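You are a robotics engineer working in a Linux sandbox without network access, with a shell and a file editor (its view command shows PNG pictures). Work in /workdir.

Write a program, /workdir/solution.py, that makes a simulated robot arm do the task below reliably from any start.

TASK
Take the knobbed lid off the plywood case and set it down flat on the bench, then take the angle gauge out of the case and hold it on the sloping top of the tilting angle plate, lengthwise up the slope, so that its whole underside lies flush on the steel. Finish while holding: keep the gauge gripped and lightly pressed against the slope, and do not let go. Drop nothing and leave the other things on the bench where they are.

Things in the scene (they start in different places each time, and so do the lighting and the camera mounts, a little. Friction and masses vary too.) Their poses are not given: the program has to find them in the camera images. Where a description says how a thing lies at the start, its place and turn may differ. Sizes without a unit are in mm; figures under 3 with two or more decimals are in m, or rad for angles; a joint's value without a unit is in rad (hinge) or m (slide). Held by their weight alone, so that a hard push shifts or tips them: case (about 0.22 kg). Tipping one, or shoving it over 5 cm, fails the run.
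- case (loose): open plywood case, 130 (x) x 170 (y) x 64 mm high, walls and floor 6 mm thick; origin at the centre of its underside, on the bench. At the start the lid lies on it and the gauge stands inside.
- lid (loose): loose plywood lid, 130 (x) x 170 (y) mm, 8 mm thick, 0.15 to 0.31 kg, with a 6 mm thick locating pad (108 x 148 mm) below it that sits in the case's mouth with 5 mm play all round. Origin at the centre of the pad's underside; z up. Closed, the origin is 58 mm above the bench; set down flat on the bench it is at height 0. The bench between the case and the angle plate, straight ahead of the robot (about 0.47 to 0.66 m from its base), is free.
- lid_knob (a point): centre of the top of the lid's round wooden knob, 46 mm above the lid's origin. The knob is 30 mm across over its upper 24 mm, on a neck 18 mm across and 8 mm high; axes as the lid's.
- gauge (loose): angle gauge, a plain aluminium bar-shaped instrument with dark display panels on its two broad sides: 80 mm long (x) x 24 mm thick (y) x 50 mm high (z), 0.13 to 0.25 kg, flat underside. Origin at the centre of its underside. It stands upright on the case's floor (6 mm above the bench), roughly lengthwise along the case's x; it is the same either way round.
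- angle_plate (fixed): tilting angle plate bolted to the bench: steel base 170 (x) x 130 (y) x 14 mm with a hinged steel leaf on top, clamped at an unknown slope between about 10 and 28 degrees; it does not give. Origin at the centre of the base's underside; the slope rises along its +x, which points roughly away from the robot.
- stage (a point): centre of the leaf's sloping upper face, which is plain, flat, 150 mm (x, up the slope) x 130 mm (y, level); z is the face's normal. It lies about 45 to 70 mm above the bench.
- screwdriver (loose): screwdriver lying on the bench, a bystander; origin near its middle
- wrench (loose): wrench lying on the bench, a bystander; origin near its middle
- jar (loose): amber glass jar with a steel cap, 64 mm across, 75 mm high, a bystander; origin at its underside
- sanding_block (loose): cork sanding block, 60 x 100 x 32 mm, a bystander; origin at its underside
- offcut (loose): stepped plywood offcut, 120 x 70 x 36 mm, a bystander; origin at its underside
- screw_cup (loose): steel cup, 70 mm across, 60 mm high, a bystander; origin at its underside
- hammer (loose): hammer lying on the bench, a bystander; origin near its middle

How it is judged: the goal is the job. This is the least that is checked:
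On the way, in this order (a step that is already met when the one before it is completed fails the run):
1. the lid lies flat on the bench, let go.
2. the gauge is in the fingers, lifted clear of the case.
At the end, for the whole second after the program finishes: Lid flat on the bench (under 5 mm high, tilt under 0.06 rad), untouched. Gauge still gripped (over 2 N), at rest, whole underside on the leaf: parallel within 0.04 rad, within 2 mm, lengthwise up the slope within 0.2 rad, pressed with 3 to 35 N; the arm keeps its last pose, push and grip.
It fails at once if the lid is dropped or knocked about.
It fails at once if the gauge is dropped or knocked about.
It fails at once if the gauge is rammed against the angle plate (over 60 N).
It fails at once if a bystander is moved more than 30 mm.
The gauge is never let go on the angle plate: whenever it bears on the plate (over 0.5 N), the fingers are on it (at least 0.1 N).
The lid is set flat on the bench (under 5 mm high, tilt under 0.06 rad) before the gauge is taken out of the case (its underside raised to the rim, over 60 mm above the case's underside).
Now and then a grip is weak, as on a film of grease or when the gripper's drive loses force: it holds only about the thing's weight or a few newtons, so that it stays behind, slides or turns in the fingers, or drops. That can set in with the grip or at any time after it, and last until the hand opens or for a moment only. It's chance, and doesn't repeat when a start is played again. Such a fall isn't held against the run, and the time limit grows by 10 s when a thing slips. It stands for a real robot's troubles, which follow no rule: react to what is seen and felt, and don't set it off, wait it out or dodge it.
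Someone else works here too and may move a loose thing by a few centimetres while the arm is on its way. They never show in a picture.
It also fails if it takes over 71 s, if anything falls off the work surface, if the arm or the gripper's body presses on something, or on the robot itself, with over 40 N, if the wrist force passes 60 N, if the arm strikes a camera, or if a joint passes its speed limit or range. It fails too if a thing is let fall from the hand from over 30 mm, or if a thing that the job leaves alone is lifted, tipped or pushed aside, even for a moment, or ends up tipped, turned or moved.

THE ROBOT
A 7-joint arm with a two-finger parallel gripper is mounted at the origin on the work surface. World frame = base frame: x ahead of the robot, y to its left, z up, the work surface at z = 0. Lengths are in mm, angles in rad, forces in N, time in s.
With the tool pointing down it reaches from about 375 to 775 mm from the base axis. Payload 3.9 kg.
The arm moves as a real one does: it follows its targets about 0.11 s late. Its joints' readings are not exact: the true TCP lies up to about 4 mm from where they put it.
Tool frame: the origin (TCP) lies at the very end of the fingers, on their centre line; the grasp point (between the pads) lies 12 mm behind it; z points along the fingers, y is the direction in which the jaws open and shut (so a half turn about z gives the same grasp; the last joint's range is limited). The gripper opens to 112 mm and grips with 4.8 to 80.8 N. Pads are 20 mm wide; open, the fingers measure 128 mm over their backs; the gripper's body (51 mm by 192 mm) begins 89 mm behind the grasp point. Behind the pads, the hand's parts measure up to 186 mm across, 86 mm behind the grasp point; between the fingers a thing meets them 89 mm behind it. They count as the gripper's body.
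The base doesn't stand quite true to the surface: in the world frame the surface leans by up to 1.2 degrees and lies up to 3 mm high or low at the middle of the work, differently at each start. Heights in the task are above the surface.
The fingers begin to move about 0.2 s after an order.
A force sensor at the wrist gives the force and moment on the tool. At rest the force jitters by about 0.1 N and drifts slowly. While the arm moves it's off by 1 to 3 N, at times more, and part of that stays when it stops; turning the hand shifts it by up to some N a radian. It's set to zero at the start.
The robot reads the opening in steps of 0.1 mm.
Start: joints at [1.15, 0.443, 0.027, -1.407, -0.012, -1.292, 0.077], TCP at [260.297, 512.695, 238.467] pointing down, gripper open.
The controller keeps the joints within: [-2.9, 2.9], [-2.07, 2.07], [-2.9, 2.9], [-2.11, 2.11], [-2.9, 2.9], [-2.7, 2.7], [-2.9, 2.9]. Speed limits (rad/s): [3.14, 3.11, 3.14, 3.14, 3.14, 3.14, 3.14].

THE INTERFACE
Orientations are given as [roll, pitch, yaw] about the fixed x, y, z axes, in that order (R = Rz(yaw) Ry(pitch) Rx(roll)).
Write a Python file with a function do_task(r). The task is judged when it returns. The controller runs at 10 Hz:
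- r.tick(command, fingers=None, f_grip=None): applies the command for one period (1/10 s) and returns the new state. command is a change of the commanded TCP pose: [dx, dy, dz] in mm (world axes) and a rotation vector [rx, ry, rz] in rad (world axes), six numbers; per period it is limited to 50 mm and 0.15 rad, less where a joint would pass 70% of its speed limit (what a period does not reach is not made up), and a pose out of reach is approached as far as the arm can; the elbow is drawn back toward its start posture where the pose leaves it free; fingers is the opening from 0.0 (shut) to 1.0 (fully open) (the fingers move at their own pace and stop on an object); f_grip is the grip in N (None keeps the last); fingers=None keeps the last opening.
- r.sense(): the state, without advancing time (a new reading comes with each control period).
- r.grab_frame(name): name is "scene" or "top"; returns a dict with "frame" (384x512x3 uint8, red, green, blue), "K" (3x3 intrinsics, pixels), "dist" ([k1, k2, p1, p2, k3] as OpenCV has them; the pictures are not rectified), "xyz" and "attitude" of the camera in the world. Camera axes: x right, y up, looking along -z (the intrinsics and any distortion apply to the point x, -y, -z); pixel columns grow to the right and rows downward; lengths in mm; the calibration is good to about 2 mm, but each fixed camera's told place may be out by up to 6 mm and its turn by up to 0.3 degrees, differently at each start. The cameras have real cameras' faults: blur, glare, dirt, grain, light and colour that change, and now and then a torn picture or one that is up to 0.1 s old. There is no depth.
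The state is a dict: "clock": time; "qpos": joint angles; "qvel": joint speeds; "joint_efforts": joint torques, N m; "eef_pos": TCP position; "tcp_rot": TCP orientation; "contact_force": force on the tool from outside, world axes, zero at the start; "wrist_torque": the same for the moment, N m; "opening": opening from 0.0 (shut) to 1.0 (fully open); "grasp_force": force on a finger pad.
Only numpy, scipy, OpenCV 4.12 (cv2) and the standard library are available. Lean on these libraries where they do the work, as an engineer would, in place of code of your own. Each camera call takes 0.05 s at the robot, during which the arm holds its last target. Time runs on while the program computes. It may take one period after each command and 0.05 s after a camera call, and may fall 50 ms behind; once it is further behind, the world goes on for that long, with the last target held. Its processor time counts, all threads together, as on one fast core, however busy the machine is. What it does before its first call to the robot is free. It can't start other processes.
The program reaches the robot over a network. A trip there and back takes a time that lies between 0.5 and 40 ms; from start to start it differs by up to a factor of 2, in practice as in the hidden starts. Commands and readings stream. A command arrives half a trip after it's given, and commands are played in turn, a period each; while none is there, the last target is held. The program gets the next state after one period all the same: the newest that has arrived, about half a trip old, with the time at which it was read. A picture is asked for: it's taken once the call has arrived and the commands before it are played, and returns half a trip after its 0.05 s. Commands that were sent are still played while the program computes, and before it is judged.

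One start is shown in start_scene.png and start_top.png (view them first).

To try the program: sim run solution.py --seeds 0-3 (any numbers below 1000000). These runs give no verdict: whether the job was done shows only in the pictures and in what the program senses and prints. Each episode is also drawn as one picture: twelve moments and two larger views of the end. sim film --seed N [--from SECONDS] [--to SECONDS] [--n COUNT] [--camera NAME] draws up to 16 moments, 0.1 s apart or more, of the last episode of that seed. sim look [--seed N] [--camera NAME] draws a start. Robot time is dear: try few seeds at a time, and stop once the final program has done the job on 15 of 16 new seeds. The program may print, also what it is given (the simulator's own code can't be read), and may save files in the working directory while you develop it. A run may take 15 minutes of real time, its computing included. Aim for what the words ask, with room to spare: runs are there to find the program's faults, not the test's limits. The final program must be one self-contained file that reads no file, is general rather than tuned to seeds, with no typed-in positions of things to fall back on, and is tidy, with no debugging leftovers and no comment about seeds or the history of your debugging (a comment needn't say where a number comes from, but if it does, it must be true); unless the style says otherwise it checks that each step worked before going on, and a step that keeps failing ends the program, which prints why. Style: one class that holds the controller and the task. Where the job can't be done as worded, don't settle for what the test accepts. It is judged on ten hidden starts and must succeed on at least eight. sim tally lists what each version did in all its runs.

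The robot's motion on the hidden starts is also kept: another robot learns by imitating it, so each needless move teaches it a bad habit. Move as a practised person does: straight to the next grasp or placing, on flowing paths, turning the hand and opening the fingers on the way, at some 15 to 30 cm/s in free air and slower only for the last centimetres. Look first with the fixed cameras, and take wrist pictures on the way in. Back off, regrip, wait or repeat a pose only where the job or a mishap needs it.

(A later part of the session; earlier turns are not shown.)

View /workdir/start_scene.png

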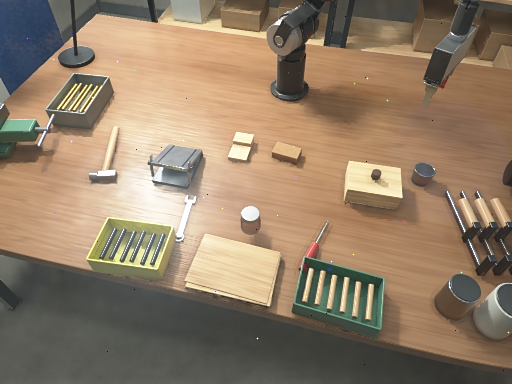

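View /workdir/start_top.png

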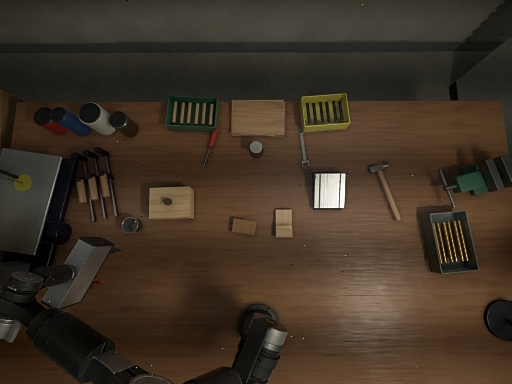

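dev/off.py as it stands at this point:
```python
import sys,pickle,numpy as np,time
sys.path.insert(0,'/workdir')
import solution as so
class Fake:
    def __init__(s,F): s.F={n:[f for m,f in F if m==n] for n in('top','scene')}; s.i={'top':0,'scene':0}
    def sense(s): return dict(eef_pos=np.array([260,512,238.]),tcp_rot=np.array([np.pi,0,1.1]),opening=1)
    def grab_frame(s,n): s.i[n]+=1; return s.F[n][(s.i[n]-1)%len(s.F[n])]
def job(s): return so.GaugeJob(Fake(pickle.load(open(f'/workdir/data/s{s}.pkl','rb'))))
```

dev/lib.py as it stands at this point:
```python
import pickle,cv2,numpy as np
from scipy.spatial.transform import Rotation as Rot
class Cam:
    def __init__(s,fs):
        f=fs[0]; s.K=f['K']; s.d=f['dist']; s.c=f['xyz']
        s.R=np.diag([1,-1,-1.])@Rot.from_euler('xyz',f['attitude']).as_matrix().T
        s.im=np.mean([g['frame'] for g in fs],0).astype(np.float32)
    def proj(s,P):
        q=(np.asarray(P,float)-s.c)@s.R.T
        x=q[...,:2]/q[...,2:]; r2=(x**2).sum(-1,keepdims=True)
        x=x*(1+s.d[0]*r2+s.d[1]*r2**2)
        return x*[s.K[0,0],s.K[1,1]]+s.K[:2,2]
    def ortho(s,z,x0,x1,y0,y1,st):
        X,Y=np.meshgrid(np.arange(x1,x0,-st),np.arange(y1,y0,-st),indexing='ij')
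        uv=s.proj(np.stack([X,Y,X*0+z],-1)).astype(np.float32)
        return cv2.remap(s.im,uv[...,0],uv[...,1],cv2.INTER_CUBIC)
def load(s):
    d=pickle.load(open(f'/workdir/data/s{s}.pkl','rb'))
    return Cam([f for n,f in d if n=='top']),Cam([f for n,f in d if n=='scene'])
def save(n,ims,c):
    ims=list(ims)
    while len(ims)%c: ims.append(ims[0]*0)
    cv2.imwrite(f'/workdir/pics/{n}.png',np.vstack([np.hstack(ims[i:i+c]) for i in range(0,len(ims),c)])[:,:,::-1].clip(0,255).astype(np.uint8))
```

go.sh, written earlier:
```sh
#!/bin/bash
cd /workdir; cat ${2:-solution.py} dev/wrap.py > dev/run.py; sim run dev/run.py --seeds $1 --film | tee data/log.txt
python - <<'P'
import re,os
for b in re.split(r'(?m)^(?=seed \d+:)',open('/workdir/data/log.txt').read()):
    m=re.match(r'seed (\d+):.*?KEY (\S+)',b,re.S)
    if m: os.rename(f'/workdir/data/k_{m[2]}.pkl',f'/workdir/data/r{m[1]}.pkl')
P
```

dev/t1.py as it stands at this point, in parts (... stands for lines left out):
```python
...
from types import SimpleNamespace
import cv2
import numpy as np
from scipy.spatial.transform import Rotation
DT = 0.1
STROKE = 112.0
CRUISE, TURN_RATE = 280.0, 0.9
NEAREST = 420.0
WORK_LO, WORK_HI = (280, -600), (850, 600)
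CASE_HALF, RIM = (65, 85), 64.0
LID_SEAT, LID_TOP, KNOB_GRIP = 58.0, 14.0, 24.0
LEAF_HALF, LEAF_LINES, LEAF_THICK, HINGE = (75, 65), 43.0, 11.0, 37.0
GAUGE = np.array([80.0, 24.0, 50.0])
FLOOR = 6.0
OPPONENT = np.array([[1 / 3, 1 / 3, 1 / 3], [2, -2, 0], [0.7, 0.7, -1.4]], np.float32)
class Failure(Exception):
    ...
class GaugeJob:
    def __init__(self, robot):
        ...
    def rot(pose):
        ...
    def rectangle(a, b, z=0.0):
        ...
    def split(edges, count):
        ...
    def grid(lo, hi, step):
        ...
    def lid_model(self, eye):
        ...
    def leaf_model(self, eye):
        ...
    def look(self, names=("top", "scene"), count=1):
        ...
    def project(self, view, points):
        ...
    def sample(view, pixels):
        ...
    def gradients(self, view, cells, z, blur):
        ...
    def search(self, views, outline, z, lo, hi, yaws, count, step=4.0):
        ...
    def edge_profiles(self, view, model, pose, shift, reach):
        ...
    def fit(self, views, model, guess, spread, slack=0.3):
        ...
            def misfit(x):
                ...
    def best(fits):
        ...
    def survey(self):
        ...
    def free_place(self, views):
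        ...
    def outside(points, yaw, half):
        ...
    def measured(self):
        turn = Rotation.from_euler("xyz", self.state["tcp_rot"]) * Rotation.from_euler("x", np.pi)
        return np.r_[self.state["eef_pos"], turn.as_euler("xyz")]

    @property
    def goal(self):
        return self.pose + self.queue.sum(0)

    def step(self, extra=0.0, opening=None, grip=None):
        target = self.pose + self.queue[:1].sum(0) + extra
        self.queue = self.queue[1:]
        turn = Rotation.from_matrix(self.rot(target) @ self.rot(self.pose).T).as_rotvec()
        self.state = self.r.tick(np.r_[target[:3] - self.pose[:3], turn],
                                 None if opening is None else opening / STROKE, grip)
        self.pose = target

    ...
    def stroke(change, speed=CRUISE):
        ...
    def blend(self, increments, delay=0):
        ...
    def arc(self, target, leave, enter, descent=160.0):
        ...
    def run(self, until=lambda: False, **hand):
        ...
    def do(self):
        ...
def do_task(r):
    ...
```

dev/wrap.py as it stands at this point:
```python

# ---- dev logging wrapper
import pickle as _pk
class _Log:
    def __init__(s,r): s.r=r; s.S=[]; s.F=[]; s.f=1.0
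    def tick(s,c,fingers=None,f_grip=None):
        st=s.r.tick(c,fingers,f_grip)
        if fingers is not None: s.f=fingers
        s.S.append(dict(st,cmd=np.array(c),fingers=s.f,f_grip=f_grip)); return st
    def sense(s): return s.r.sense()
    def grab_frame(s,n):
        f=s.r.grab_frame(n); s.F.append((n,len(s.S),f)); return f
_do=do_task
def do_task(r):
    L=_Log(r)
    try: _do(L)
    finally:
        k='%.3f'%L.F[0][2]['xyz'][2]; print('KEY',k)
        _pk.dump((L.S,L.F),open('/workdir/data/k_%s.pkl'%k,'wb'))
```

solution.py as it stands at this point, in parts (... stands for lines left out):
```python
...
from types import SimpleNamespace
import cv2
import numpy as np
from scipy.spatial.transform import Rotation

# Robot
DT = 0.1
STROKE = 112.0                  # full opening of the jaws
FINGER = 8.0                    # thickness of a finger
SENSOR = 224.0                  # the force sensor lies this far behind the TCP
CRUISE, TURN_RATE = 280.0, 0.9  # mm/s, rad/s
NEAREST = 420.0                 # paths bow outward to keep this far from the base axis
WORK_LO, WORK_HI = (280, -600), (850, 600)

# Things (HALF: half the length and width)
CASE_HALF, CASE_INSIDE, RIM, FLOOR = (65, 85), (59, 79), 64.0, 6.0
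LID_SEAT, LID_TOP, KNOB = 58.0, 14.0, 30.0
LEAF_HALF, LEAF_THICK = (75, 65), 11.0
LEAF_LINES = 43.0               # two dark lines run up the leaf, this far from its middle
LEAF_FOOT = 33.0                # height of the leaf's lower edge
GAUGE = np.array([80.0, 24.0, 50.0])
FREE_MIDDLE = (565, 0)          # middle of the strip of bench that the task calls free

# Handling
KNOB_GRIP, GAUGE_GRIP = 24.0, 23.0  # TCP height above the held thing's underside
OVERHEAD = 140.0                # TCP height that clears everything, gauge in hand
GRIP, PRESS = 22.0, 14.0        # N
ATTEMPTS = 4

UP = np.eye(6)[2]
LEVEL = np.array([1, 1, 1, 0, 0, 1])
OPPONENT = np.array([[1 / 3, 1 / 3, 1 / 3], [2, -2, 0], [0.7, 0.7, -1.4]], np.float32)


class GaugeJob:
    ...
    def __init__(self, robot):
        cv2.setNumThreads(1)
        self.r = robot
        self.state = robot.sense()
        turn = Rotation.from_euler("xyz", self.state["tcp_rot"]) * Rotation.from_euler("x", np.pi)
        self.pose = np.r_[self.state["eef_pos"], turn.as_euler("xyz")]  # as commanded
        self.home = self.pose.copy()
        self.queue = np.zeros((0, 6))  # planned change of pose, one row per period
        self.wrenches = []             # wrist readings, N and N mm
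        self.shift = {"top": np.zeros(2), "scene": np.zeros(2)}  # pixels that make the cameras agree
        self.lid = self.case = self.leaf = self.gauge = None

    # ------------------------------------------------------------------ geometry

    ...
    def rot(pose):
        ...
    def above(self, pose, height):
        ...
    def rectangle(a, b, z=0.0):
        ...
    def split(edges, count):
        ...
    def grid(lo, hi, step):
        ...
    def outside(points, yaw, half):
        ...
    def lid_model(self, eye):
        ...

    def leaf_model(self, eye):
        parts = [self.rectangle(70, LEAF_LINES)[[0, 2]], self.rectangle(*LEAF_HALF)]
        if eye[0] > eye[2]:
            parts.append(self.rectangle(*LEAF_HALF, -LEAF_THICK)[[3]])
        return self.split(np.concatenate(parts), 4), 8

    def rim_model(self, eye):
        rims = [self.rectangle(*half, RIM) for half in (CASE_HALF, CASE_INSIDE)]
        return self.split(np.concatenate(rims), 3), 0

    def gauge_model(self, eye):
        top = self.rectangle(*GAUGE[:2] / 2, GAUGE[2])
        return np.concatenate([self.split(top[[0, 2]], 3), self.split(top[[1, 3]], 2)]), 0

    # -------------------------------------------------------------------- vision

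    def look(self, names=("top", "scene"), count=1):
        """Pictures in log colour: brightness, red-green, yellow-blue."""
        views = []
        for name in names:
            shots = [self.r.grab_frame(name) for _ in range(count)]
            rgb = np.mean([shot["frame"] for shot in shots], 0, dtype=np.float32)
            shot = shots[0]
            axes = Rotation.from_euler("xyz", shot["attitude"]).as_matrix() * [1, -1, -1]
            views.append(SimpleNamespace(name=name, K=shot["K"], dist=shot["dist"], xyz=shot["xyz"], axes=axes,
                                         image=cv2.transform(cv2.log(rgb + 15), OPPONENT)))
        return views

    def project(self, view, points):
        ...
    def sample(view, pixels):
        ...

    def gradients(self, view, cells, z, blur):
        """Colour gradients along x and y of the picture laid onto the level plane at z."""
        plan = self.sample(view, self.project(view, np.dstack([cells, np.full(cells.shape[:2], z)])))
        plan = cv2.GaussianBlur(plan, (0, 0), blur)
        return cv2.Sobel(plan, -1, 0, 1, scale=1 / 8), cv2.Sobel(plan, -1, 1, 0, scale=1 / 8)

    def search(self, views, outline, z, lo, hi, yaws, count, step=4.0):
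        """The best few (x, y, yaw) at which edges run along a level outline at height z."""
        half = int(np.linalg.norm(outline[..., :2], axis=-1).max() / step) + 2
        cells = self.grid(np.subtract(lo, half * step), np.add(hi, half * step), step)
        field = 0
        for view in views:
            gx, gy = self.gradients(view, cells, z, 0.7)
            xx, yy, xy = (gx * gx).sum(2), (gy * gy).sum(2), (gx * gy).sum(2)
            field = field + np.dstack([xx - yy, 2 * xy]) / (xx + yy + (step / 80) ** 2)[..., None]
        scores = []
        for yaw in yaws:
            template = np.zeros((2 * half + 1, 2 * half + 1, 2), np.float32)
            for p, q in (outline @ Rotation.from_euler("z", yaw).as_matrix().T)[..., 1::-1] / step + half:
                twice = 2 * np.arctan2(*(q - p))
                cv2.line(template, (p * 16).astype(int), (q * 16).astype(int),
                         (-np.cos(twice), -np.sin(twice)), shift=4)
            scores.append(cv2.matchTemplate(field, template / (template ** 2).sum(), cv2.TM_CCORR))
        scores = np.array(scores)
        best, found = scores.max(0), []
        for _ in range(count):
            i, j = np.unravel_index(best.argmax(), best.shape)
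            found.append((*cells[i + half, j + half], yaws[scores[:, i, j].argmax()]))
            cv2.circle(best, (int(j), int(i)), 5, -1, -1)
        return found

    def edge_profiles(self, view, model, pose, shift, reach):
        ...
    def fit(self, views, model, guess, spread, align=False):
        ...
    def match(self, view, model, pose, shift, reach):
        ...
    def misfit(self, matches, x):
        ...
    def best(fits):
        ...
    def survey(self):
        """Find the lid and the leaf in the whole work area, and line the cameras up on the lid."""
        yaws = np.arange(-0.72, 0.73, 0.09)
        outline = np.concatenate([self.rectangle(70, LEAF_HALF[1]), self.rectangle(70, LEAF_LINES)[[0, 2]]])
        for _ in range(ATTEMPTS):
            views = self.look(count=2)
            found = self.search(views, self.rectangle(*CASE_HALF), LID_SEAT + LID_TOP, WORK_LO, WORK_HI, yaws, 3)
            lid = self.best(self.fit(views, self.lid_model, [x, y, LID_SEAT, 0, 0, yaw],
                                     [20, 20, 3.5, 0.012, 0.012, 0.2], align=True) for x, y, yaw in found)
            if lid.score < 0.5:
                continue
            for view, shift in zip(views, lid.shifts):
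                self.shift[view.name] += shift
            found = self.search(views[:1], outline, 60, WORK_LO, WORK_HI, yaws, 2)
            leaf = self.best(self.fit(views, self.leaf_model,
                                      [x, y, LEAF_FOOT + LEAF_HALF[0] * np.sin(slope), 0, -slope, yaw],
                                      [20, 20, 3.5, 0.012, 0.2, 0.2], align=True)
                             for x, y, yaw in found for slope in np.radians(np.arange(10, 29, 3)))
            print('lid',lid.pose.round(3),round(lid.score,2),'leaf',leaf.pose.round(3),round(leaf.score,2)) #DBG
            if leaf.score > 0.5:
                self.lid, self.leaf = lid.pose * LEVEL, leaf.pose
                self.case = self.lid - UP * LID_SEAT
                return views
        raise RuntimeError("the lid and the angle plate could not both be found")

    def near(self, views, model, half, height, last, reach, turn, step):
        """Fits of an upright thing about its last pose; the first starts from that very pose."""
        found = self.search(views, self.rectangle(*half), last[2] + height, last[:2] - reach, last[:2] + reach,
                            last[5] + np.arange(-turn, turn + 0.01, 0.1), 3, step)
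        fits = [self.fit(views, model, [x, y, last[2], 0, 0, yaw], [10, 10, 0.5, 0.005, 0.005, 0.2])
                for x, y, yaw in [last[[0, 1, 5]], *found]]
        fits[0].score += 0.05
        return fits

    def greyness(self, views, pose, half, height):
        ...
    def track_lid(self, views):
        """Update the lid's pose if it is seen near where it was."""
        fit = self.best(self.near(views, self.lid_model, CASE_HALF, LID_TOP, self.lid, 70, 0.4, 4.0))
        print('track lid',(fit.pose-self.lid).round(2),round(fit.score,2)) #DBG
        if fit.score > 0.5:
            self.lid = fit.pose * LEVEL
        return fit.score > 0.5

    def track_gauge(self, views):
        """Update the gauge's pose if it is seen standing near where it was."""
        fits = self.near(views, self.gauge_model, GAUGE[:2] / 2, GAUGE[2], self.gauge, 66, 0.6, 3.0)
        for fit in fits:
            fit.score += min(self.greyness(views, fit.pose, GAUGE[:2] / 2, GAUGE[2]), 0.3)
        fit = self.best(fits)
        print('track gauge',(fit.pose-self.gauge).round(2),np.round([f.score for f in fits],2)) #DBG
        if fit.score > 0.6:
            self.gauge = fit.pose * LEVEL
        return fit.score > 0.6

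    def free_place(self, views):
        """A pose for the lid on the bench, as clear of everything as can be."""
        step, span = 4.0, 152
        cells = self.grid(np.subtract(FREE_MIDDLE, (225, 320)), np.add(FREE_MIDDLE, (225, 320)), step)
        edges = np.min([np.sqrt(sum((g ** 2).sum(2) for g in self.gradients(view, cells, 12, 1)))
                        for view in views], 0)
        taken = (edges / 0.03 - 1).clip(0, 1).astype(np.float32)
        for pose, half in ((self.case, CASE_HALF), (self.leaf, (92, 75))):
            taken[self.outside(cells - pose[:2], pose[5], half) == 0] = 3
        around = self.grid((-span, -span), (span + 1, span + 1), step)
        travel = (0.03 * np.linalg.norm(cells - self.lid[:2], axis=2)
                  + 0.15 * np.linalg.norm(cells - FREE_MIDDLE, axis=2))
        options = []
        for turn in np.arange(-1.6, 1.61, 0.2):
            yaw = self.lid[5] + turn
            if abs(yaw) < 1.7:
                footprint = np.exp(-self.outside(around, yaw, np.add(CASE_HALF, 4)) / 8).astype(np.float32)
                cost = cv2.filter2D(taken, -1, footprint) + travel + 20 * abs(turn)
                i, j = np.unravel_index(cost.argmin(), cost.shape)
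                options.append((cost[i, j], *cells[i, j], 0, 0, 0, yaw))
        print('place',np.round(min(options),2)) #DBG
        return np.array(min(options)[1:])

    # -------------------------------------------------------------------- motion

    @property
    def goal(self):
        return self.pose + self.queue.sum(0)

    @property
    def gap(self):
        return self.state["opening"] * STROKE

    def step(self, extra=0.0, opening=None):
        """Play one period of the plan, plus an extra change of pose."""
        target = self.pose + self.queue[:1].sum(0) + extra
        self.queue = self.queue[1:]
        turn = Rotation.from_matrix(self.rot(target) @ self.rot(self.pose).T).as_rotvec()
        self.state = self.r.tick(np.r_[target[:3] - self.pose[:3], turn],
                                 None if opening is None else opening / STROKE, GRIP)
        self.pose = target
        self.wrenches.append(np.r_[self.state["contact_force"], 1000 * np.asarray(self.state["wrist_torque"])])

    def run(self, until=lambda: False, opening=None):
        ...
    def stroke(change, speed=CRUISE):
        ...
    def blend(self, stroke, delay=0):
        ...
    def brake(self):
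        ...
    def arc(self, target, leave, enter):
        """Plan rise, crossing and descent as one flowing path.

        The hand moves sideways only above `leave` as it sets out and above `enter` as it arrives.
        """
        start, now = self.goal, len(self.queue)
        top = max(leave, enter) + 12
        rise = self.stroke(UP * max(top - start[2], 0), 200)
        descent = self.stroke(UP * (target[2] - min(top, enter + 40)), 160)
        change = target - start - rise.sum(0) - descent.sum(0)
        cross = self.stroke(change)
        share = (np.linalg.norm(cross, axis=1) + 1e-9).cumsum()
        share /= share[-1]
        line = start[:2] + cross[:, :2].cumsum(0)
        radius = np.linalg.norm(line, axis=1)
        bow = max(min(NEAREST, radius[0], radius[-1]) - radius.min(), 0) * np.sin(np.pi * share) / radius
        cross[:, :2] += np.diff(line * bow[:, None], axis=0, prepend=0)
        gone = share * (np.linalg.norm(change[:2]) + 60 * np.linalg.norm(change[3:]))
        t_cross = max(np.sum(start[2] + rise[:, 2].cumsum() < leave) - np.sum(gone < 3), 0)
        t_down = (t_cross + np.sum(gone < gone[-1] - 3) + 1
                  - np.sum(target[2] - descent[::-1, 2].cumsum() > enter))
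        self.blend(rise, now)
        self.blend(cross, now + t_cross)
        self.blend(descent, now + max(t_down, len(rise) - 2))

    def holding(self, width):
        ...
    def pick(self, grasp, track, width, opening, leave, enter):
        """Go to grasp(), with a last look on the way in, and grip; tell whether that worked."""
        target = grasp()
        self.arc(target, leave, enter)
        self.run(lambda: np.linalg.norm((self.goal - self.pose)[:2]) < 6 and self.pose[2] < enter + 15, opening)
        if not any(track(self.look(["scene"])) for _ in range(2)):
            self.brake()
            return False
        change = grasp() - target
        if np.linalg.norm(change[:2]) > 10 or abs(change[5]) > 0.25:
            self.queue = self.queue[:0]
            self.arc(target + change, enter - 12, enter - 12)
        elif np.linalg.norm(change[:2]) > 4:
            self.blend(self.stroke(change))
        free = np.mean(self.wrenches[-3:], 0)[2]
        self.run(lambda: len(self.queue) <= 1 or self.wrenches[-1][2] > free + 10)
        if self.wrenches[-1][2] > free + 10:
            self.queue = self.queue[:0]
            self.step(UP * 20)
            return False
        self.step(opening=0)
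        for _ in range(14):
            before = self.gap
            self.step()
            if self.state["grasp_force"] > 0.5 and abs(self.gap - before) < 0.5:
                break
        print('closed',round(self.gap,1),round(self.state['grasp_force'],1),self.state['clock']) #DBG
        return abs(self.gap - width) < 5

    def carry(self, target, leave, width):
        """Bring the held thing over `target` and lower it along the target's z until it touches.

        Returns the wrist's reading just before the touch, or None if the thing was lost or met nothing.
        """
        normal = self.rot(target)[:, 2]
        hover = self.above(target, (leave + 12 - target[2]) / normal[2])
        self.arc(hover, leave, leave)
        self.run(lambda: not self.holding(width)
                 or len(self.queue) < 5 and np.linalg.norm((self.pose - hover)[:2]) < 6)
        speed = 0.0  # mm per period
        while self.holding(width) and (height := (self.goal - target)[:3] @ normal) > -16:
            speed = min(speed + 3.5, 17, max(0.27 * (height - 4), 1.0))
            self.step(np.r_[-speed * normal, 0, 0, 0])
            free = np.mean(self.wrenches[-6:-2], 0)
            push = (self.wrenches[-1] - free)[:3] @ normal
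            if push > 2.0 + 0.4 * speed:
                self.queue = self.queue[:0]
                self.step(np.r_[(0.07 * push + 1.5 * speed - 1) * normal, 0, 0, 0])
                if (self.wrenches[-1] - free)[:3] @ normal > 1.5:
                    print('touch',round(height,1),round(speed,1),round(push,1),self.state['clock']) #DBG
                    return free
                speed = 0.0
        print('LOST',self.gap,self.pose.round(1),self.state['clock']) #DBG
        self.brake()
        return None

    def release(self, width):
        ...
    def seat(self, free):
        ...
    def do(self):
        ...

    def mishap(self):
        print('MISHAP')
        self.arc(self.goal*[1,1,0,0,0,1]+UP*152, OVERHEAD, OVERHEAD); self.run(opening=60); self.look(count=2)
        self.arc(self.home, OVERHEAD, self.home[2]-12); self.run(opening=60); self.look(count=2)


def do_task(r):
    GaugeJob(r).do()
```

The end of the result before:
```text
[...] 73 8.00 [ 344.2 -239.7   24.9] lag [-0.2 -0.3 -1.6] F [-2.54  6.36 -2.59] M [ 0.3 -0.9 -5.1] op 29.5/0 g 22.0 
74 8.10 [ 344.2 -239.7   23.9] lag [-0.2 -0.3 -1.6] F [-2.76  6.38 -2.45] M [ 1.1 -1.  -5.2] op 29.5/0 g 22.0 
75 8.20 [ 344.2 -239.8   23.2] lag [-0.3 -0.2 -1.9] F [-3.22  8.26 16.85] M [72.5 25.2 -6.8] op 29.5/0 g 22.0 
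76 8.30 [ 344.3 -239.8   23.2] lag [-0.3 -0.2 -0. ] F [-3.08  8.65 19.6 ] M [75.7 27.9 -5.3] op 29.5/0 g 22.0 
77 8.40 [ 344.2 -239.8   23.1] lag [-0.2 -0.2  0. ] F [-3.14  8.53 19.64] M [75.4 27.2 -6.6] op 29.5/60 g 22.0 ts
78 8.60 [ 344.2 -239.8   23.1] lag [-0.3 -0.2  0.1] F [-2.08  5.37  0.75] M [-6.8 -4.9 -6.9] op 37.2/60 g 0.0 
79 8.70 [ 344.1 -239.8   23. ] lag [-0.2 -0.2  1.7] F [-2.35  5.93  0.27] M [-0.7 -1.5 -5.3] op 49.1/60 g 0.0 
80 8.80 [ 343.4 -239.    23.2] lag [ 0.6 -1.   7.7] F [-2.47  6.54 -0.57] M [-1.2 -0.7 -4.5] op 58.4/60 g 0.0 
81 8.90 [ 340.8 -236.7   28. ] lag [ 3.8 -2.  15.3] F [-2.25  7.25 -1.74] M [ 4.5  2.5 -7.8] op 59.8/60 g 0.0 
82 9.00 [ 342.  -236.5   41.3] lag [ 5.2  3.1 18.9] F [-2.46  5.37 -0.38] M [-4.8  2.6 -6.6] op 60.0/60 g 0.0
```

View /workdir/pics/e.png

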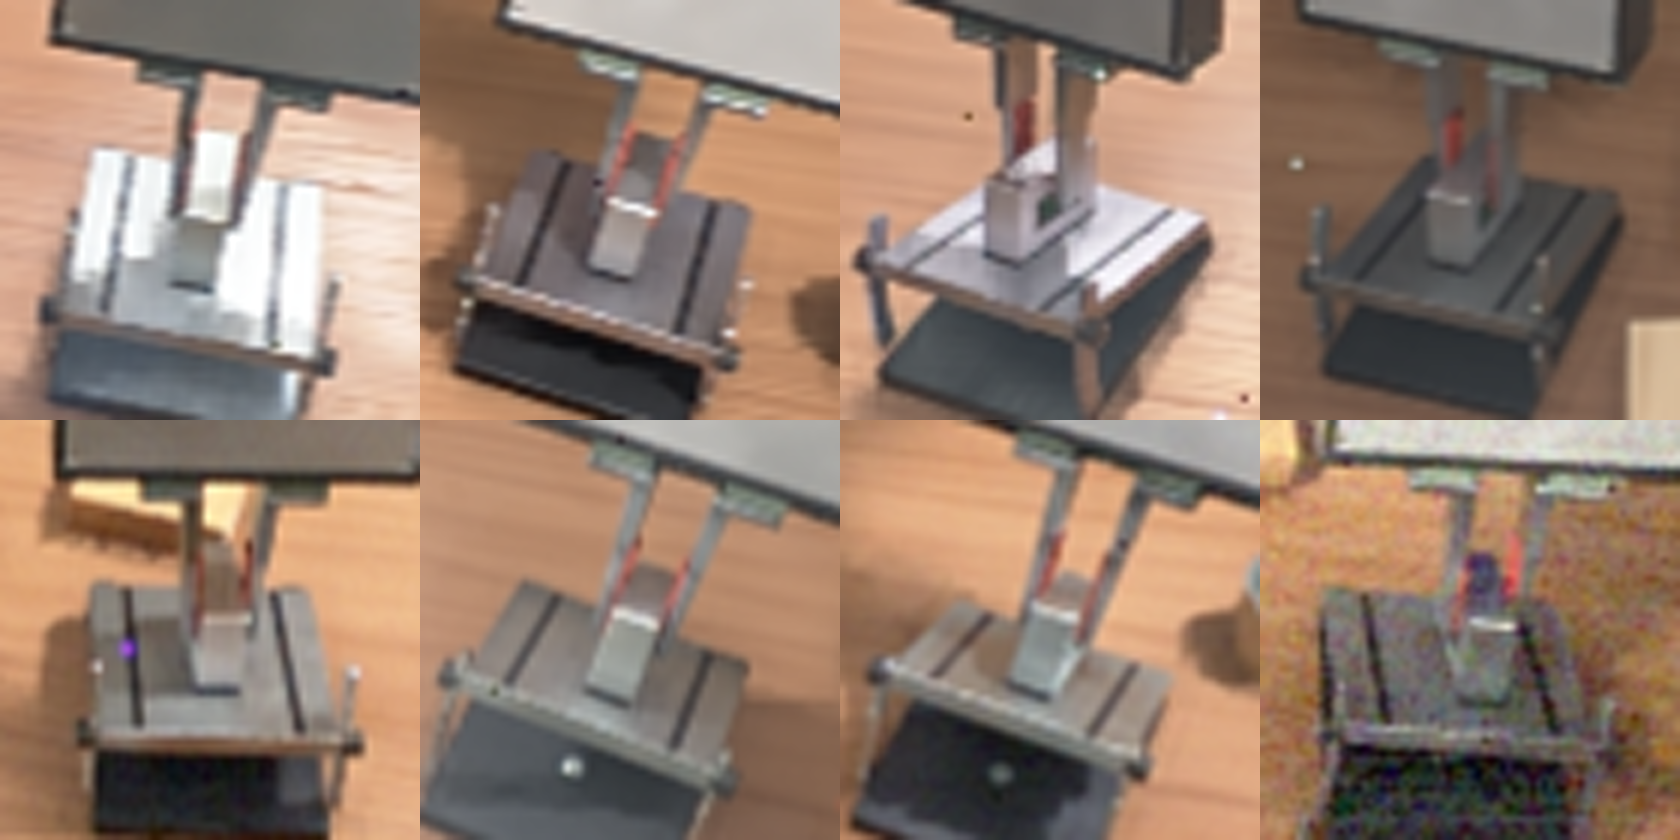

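```bash
cd /workdir/dev; python - <<'E' | grep -v '^lid'
from off import *
import cv2
from lib import save
np.set_printoptions(precision=1,suppress=True,linewidth=200)
ims=[]
for s in range(4,16):
    S,F=pickle.load(open(f'/workdir/data/r{s}.pkl','rb'))
    out=[]
    for i in range(3,len(S)):
        if S[i]['fingers']==0 and S[i-1]['grasp_force']<5<=S[i]['grasp_force']:
            out.append(np.round([S[k]['contact_force'][1]-S[i-3]['contact_force'][1] for k in (i-2,i-1,i,i+1)],1))
    j=so.GaugeJob(Fake([(n,f) for n,k,f in F[:4]])); j.survey()
    print(s,out)
    sc=[f for n,k,f in F if n=='scene']; v=j.look(['scene'])[0]; p=j.project(v,j.case[:3]+[0,0,30])
    c=[cv2.getRectSubPix(f['frame'],(80,70),tuple(p)).astype(np.float32) for f in (sc[0],sc[3],sc[-1])]
    for a,b in ((c[0],c[1]),(c[1],c[2])):
        ims.append(cv2.resize(128+2*(b*a.mean()/b.mean()-a),None,fx=4,fy=4,interpolation=cv2.INTER_CUBIC))
save('e',ims,6)
E
```

View /workdir/pics/e.png

```text
4 [array([-0.4, -0.2,  0. , -0.1]), array([ 0.1,  0. , -0. , -0.1])]
5 [array([-0.4, -0.5,  0.1,  0.4]), array([0.1, 1. , 0.3, 1. ])]
6 [array([-0.1,  0.1,  0.3,  0.1]), array([0.1, 0.2, 1.2, 2.2])]
7 [array([0.4, 0.1, 0. , 0.1]), array([-0. , -0.1,  0.3, -0.5])]
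8 [array([0. , 0.2, 0. , 0.1]), array([0. , 0.5, 0.5, 0.7])]
9 [array([ 0. ,  0.2, -0.3,  0.3]), array([ 0. , -0.9,  0.9,  1.8])]
10 [array([ 0.1, -1.2, -0.7, -0.8]), array([ 0. , -0.5,  0. , -0.1])]
11 [array([0. , 2.4, 0.1, 0.4]), array([-0. ,  0.5,  0. , -0.3])]
12 [array([0.4, 0.2, 0.4, 0. ]), array([-0.1, -0.2,  0.4,  0.9])]
13 [array([0.4, 0.3, 0.1, 0.3]), array([ 0.1, -0.5,  0.3,  1. ])]
14 [array([0.2, 0.1, 0.1, 0. ]), array([ 0.1, -0.9,  0.9,  1.5])]
15 [array([ 0.1,  0.3, -0.3, -0.3]), array([ 0.2, -0.9, -0.7, -0.8])]
```

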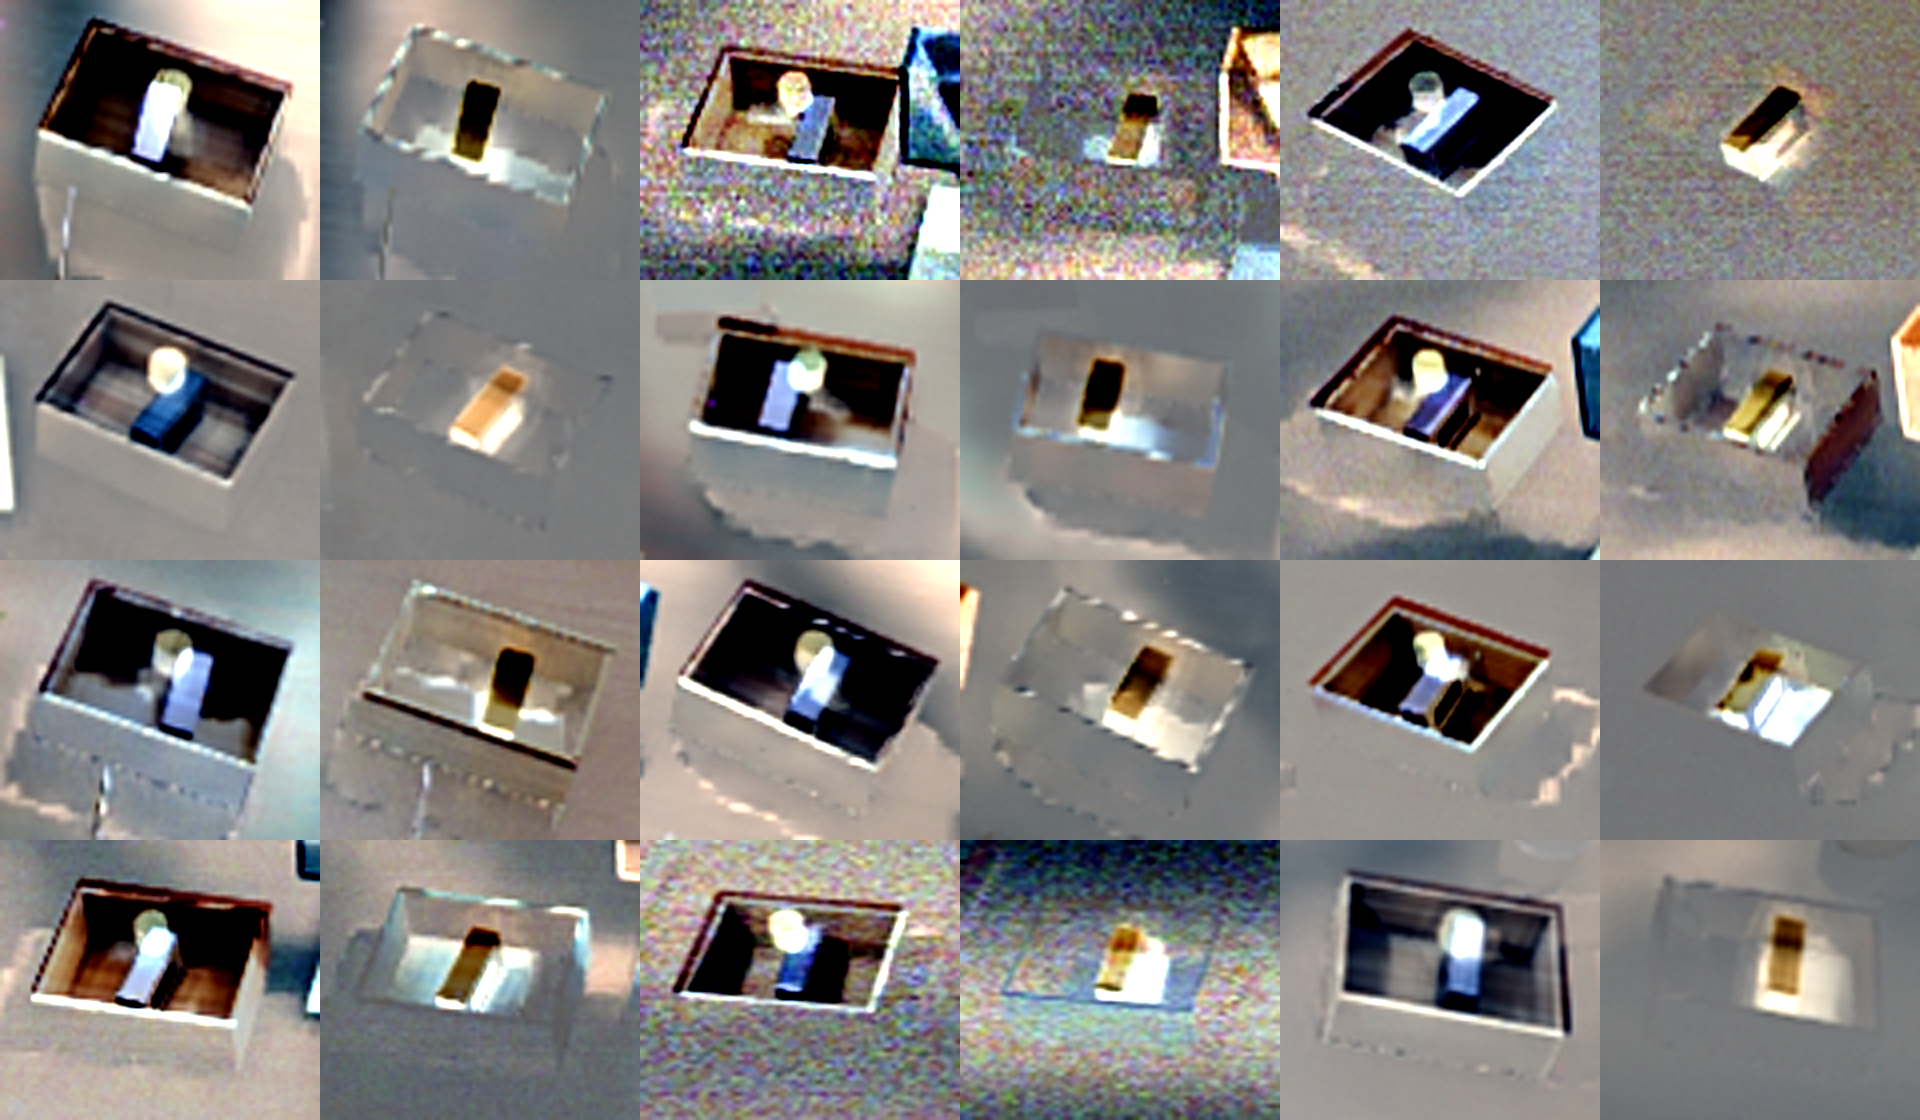

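```bash
cd /workdir; python - <<'E'
s=open('solution.py').read()
def rep(a,b,c=1):
    global s
    assert a in s,a
    s=s.replace(a,b)
def between(a,b,new):
    global s
    i=s.index(a); j=s.index(b,i); s=s[:i]+new+s[j:]
rep('''FREE_MIDDLE = (565, 0)          # middle of the strip of bench that the task calls free''','''FREE_FROM, FREE_TO = 470, 660   # the strip of bench that the task calls free''')
rep('''GRIP, PRESS = 22.0, 14.0        # N''','''GRIP, LIGHT_GRIP = 24.0, 15.0   # N; the light grip lets a thing pivot until it lies flat
PRESS = 14.0                    # N, gauge on leaf''')
rep('''NEAREST = 420.0                 # paths bow outward to keep this far from the base axis''','''NEAREST = 400.0                 # paths bow outward to keep the hand this far from the base axis''')
between('    def rim_model','    def gauge_model','')
rep("CASE_HALF, CASE_INSIDE, RIM, FLOOR = (65, 85), (59, 79), 64.0, 6.0","CASE_HALF, RIM, FLOOR = (65, 85), 64.0, 6.0")
rep("        self.lid = self.case = self.leaf = self.gauge = None\n","        self.lid = self.case = self.leaf = self.gauge = None\n        self.cells = self.grid(WORK_LO, WORK_HI, CELL)\n        self.clutter = None            # 0 to 1 for each cell of the bench\n")
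rep("WORK_LO, WORK_HI = (280, -600), (850, 600)","WORK_LO, WORK_HI, CELL = (280, -600), (850, 600), 4.0")
rep("count, step=4.0)","count, step=CELL)")
rep("views = self.look(count=2)\n            found","views = self.look(count=3)\n            found")
rep('''                return views
        raise''','''                edges = [sum((g ** 2).sum(2) for g in self.gradients(view, self.cells, 12, 1)) for view in views]
                self.clutter = (np.sqrt(np.minimum(*edges)) / 0.03 - 1).clip(0, 1).astype(np.float32)
                return
        raise''')
between('    def free_place','    # -------------------------------------------------------------------- motion','''    def find_fallen_lid(self, about):
        """Update the lid's pose, at any height and tilt, from a clear view of the bench."""
        views = self.look(count=2)
        fits = [self.fit(views, self.lid_model, [x, y, z, 0, 0, yaw], [20, 20, 20, 0.3, 0.3, 0.2])
                for z in (0, 20, 40, LID_SEAT)
                for x, y, yaw in self.search(views, self.rectangle(*CASE_HALF), z + LID_TOP, about - 170, about + 170,
                                             np.arange(-1.55, 1.6, 0.1), 3)]
        fit = self.best(fits)
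        for _ in range(3):
            fit = self.fit(views, self.lid_model, fit.pose, [20, 20, 20, 0.3, 0.3, 0.2])
        print('fallen lid',fit.pose.round(3),fit.score) #DBG
        if fit.score < 0.5:
            raise RuntimeError("the lid fell and cannot be found")
        self.lid = fit.pose

    def free_place(self, half, yaw, turns, travel, things):
        """A pose on the bench for a footprint, as clear as can be of clutter and of `things`."""
        taken = self.clutter.copy()
        for pose, size in [(self.case, CASE_HALF), (self.leaf, (92, 75)), *things]:
            taken[self.outside(self.cells - pose[:2], pose[5], size) == 0] = 5
        around = self.grid((-152, -152), (153, 153), CELL)
        options = []
        for turn in turns:
            footprint = np.exp(-self.outside(around, yaw + turn, np.add(half, 4)) / 8).astype(np.float32)
            cost = cv2.filter2D(taken, -1, footprint) + travel + 20 * abs(turn)
            i, j = np.unravel_index(cost.argmin(), cost.shape)
            options.append((cost[i, j], *self.cells[i, j], 0, 0, 0, yaw + turn))
        print('place',np.round(min(options),2)) #DBG
        return np.array(min(options)[1:])

    def lid_place(self):
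        """Between the case and the plate, near the middle of the free strip, turned only for want of room."""
        x, y = self.cells.transpose(2, 0, 1)
        travel = (0.03 * np.hypot(x - self.lid[0], y - self.lid[1])
                  + 0.15 * np.hypot(x - (FREE_FROM + FREE_TO) / 2, y))
        travel[(x < FREE_FROM + 30) | (x > FREE_TO - 20) | ((y - self.case[1]) * (y - self.leaf[1]) > 0)] = np.inf
        turns = [turn for turn in np.arange(-1.6, 1.61, 0.2) if abs(self.lid[5] + turn) < 1.7]
        return self.free_place(CASE_HALF, self.lid[5], turns, travel, [])

    def gauge_place(self):
        """The nearest room on the bench for the gauge and the open fingers."""
        travel = 0.1 * np.linalg.norm(self.cells - self.pose[:2], axis=2)
        travel[abs(np.linalg.norm(self.cells, axis=2) - 570) > 130] = np.inf
        return self.free_place((50, 50), self.pose[5], [0], travel, [(self.lid, CASE_HALF)])

''')
rep('''        fit = self.best(self.near(views, self.lid_model, CASE_HALF, LID_TOP, self.lid, 70, 0.4, 4.0))''','''        fit = self.best(self.near(views, self.lid_model, CASE_HALF, LID_TOP, self.lid, 70, 0.4, CELL))''')
rep('''            self.lid = fit.pose * LEVEL
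''','''            self.lid = fit.pose
''')
rep('''        """Fits of an upright thing about''','''        """Fits of a thing about''')
rep("[x, y, last[2], 0, 0, yaw], [10,","[x, y, *last[2:5], yaw], [10,")
rep("[10, 10, 0.5, 0.005, 0.005, 0.2]","[10, 10, 0.5, 0.001, 0.001, 0.2]")
rep("self.gauge = fit.pose * LEVEL","self.gauge = fit.pose")
rep("def step(self, extra=0.0, opening=None)","def step(self, extra=0.0, opening=None, grip=None)")
rep("opening / STROKE, GRIP)","opening / STROKE, grip)")
rep("        self.step(opening=0)\n","        self.step(opening=0, grip=GRIP)\n")
rep('''        line = start[:2] + cross[:, :2].cumsum(0)
''','''        hand_from, hand_to = (self.above(pose, SENSOR)[:2] for pose in (start, target))
        line = hand_from + np.outer(share, hand_to - hand_from)
''')
between('    def carry(','def do_task','''    def carry(self, target, leave, width, wary=False):
        """Bring the held thing over `target` and lower it until it touches.

        Returns the wrist's reading from just before the touch.  Returns None if the thing
        was lost or met nothing, or, when `wary`, if the grip stays weak.
        """
        weak = 0

        def trouble():
            nonlocal weak
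            weak = weak + 1 if self.state["grasp_force"] < 0.7 * GRIP else 0
            return not self.holding(width) or wary and weak > 3

        normal = self.rot(target)[:, 2]
        self.arc(target + UP * (leave + 12 - target[2]), leave, leave)
        self.run(lambda: trouble() or len(self.queue) < 5 and np.linalg.norm((self.pose - target)[:2]) < 6)
        speed = 0.0  # mm per period
        while not trouble() and (height := self.goal[2] - target[2]) > -17:
            speed = min(speed + 3.5, 17, max(0.27 * (height - 3), 1.0))
            self.step(-speed * UP)
            free = np.mean(self.wrenches[-6:-2], 0)
            push = (self.wrenches[-1] - free)[:3] @ normal
            if push > 1.6 + 0.5 * speed:
                self.queue = self.queue[:0]
                self.step(UP * (0.05 * push + 1.5 * speed - 1), grip=LIGHT_GRIP)
                if (self.wrenches[-1] - free)[:3] @ normal > 1.2:
                    print('touch',round(height,1),round(speed,1),round(push,1),self.state['clock']) #DBG
                    return free
                self.step(grip=GRIP)
                speed = 0.0
        print('LOST',self.gap,self.pose.round(1),self.state['clock']) #DBG
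        self.brake()
        return None

    def put_down(self, target, leave, width):
        """Carry the held thing to the bench and order the fingers open; tell whether it got there."""
        free = self.carry(target, leave, width)
        if free is None:
            return False
        while self.pose[2] > target[2] + 6 and (self.wrenches[-1] - free)[2] < 12:
            self.step(-1.5 * UP)  # it touched early: it has slid or turned in the fingers
        if self.pose[2] > target[2] + 17:
            return False
        self.step(opening=OPEN)
        return True

    def let_go(self, width):
        """Wait for the opening fingers to clear the thing."""
        for _ in range(10):
            if self.gap > width + 6:
                return
            self.step(opening=OPEN)
        raise RuntimeError("the fingers do not open")

    def rise(self, height):
        self.blend(self.stroke(UP * max(height - self.goal[2], 0), 200))
        self.run(opening=None if self.holding(GAUGE[1]) else OPEN)

    def stand_aside(self):
        """Go back to the start pose, where the arm hides nothing from the cameras."""
        self.arc(self.home, OVERHEAD, OVERHEAD)
        self.run(opening=OPEN)

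    def seat(self, free, target):
        """Press the gauge on the leaf until the load bears steadily, well inside its underside."""
        loads, calm, slid = [], 0, 0.0
        start=self.pose #DBG
        for count in range(70):
            R = self.rot(self.pose)
            force, moment = (self.wrenches[-1] - free).reshape(2, 3) @ R
            moment = moment + np.cross([0, 0, SENSOR + GAUGE_GRIP], force)
            loads.append([-moment[1], moment[0], force[2]])
            recent = np.mean(loads[-3:], 0)
            centre = recent[:2] / max(recent[2], 2)  # of pressure, on the underside
            print(count,force.round(1),centre.round(0),((self.pose-start)[:3]@R).round(1),(self.pose-start)[3:].round(3),round(self.state['grasp_force'],1),calm,round(slid,1)) #DBG
            flush = abs(centre) < ((31, 10.5) if calm else (28, 9.5))
            calm = calm + 1 if flush.all() and abs(force[2] - PRESS) < (6 if calm else 3.5) else 0
            if calm > 5 and np.ptp(np.array(loads)[-5:, 2]) < 1.5:
                return True
            move, turn = np.zeros((2, 3))
            if not calm:
                if count > 3 and abs(force[2] - PRESS) < 5:
                    turn[:2] = (0.002 * np.sign(centre) * ~flush * (-1, 1))[::-1]
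                move = np.cross(turn, [*-centre.clip(-GAUGE[:2] / 2, GAUGE[:2] / 2), GAUGE_GRIP])
                move[2] += np.clip(0.04 * (force[2] - PRESS), -0.4, 0.7)
                if count > 5 and not flush[0] and force[2] < PRESS - 2:
                    move[2] -= 0.5  # it rests on one end and is pivoting down
            before = self.state["eef_pos"]
            self.step(np.r_[R @ move, turn])
            slid += flush[0] * (before - self.state["eef_pos"]) @ R[:, 2]
            if slid > 5 or (self.state["eef_pos"] - target[:3]) @ R[:, 2] < -16 or not self.holding(GAUGE[1]):
                break
        return False

    # ---------------------------------------------------------------------- task

    def move_lid(self):
        """Take the lid off and set it flat on the bench.  Ends with the fingers ordered open."""
        place = self.lid_place()
        for _ in range(ATTEMPTS):
            held = self.pick(lambda: self.above(self.lid, KNOB_GRIP), self.track_lid, KNOB, 72, OVERHEAD, OVERHEAD)
            if np.linalg.norm(self.lid[2:5] - self.case[2:5] - (LID_SEAT, 0, 0)) < 2:
                self.case = self.lid * LEVEL - UP * LID_SEAT
            if held and self.put_down(self.above(place, KNOB_GRIP), self.case[2] + LID_SEAT + KNOB_GRIP + 26, KNOB):
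                self.lid = place
                return
            if held and self.holding(KNOB):
                raise RuntimeError("the lid does not meet the bench where it should")
            print("The lid is not in the fingers; looking for it.")
            lost_at = self.pose[:2]
            self.step(opening=OPEN)
            self.rise(OVERHEAD)
            if not self.track_lid(self.look(["scene"], 2)):
                self.stand_aside()
                self.find_fallen_lid(lost_at)
                if self.lid[2] < 7 and np.linalg.norm(self.lid[3:5]) < 0.04:
                    return
        raise RuntimeError("the lid could not be taken to the bench")

    def hold_gauge(self):
        """Take the gauge out of the case and press it flush on the leaf."""
        # A plate close to the base is easier to reach a little way up its slope.
        uphill = np.clip(0.4 * (520 - np.linalg.norm(self.leaf[:2])), 0, 18)
        target = self.leaf + np.r_[self.rot(self.leaf) @ [uphill, 0, GAUGE_GRIP], 0, 0, 0]
        self.gauge = self.case + UP * FLOOR
        self.track_gauge(self.look())
        self.let_go(KNOB)
        leave = self.lid[2] + 60
        for _ in range(ATTEMPTS):
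            if self.pick(lambda: self.above(self.gauge, GAUGE_GRIP), self.track_gauge, GAUGE[1], OPEN,
                         leave, max(self.case[2] + RIM + 22, leave)):
                free = self.carry(target, OVERHEAD, GAUGE[1], wary=True)
                if free is not None and self.seat(free, target):
                    self.free=free #DBG
                    return
                if self.holding(GAUGE[1]) and self.set_gauge_aside():
                    continue
            print("The gauge is not in the fingers; looking for it.")
            lost_at = self.pose[:2]
            self.step(opening=OPEN)
            self.rise(OVERHEAD)
            if not self.track_gauge(self.look(["scene"], 2)):
                self.stand_aside()
                self.look(count=3)
                raise RuntimeError("the gauge fell")
        raise RuntimeError("the gauge could not be held flush on the leaf")

    def set_gauge_aside(self):
        """Stand the gauge on the bench, since a poor grip may not be renewed on the plate."""
        print("The gauge sits badly in the fingers; setting it down to grip it anew.")
        self.step(grip=GRIP)
        place = self.gauge_place()
        if not self.put_down(self.above(place, GAUGE_GRIP), OVERHEAD, GAUGE[1]):
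            if self.holding(GAUGE[1]):
                raise RuntimeError("the gauge does not meet the bench where it should")
            return False
        self.let_go(GAUGE[1])
        self.gauge = place
        return True

    def do(self):
        np.set_printoptions(suppress=True,linewidth=200) #DBG
        try:
            self.survey()
            self.move_lid()
            self.hold_gauge()
            print("The gauge is held flush on the leaf.")
            print('SEATED',self.state['clock']) #DBG
            for _ in range(10): self.step() #DBG
            print('end',((self.wrenches[-1] - self.free)[:3] @ self.rot(self.pose)).round(1)) #DBG
        except RuntimeError as reason:
            print(f"Stopped: {reason}.")


''')
rep("ATTEMPTS = 4","OPEN = 60.0                     # opening that clears the gauge and fits in the case\nATTEMPTS = 4")
open('solution.py','w').write(s)
w=open('dev/wrap.py').read()
w=w.replace("        st=s.r.tick(c,fingers,f_grip)\n","""        f=fingers
        st=s.r.sense(); gap=st['opening']*112; p=st['eef_pos']
        held='lid' if 27<gap<32 and st['grasp_force']>5 else 'gauge' if 22<gap<26 and st['grasp_force']>5 else None
        if held and s.p0.get(held) is None: s.p0[held]=p
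        if held and INJECT and not s.done and INJECT(held,p,s.p0[held]): s.done=1; s.n=3; f=(gap+8)/112; print('INJECT',held,p.round(),st['clock'])
        elif s.n:
            s.n-=1
            if s.n==0 and f is None: f=s.f
        st=s.r.tick(c,f,f_grip)
""").replace("s.f=1.0","s.f=1.0; s.p0={}; s.done=0; s.n=0").replace("class _Log","INJECT=None\nclass _Log")
open('dev/wrap.py','w').write(w)
E
sed -i 's#cat ${2:-solution.py} dev/wrap.py > dev/run.py;#cat ${2:-solution.py} dev/wrap.py > dev/run.py; [ -n "$INJ" ] \&\& echo "INJECT=lambda k,p,p0: $INJ" >> dev/run.py;#' dev/go.sh
cd dev; python - <<'E'
from off import *
np.set_printoptions(suppress=True,linewidth=200)
for s in range(16):
    j=job(s); t=time.time(); j.survey(); j.lid_place(); print(s,round(time.time()-t,2))
E
```

```text
lid [494.163 252.129  64.663   0.006   0.006  -0.178] 0.74 leaf [ 577.659 -255.57    69.833    0.006   -0.471    0.133] 0.72
place [  9.44 564.     0.     0.     0.     0.    -0.18]
0 0.38
lid [ 594.767 -213.284   56.904   -0.002    0.011    0.316] 0.76 leaf [553.972 253.83   46.872   0.001  -0.163  -0.056] 0.82
place [  9.03 564.     8.     0.     0.     0.     0.32]
1 0.37
lid [535.638 364.139  62.16    0.015   0.003  -0.001] 0.77 leaf [ 486.962 -334.572   62.488    0.016   -0.381   -0.272] 0.77
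place [ 12.64 564.     0.     0.     0.     0.    -0.  ]
2 0.38
lid [ 523.454 -371.131   55.532   -0.001   -0.007   -0.01 ] 0.76 leaf [472.617 350.552  50.772   0.004  -0.228  -0.204] 0.8
place [ 26.92 556.    76.     0.     0.     0.    -0.01]
3 0.38
lid [603.587 280.284  61.462  -0.005   0.012  -0.242] 0.75 leaf [ 560.848 -283.853   64.505   -0.005   -0.325   -0.201] 0.85
place [ 13.05 568.     0.     0.     0.     0.    -0.24]
4 0.37
lid [ 501.814 -187.389   58.349    0.001    0.003    0.053] 0.69 leaf [514.774 355.788  72.724   0.007  -0.473  -0.279] 0.8
place [ 13.64 572.    32.     0.     0.     0.     0.05]
5 0.37
lid [ 538.612 -353.644   57.647   -0.007    0.01    -0.36 ] 0.77 leaf [485.953 342.761  61.174   0.002  -0.236  -0.207] 0.82
place [ 14.71 564.    -4.     0.     0.     0.    -0.36]
6 0.38
lid [535.009 168.309  61.782   0.009   0.     -0.347] 0.78 leaf [ 481.167 -198.806   50.378    0.004   -0.233   -0.105] 0.75
place [ 53.13 620.   -52.     0.     0.     0.     0.85]
7 0.38
lid [501.123 178.231  57.237  -0.001   0.008  -0.062] 0.73 leaf [ 552.022 -174.76    65.097   -0.001   -0.361   -0.159] 0.82
place [109.48 544.     4.     0.     0.     0.    -1.46]
8 0.38
lid [ 495.541 -328.895   60.014   -0.007    0.007   -0.204] 0.75 leaf [538.722 171.634  53.936   0.002  -0.226   0.179] 0.84
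place [ 20.07 568.   -64.     0.     0.     0.    -0.2 ]
9 0.39
lid [611.215 267.011  58.842   0.004   0.008  -0.207] 0.74 leaf [ 555.486 -297.427   68.718    0.007   -0.46     0.198] 0.73
place [  9.48 568.     0.     0.     0.     0.    -0.21]
10 0.39
lid [515.594 322.366  56.012  -0.001  -0.     -0.347] 0.75 leaf [ 408.288 -170.546   68.511   -0.002   -0.367   -0.224] 0.68
place [ 30.45 616.   100.     0.     0.     0.    -0.55]
11 0.38
lid [ 494.534 -358.957   58.234   -0.011   -0.006   -0.207] 0.75 leaf [575.26  339.819  63.614  -0.002  -0.459  -0.231] 0.77
place [ 14.26 576.    -4.     0.     0.     0.    -0.21]
12 0.39
lid [ 638.745 -156.847   60.273    0.001    0.003    0.014] 0.75 leaf [532.449 315.009  71.148   0.005  -0.469  -0.3  ] 0.74
place [ 17.73 564.    56.     0.     0.     0.     0.01]
13 0.38
lid [ 514.025 -376.361   58.089   -0.007    0.003    0.121] 0.79 leaf [584.505 274.511  64.588  -0.002  -0.368   0.132] 0.74
place [ 13.42 564.     0.     0.     0.     0.     0.12]
14 0.37
lid [562.983 392.33   59.072   0.012  -0.001  -0.003] 0.74 leaf [ 520.236 -242.081   62.599    0.012   -0.496   -0.091] 0.7
place [ 12.93 568.     0.     0.     0.     0.    -0.  ]
15 0.39
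```

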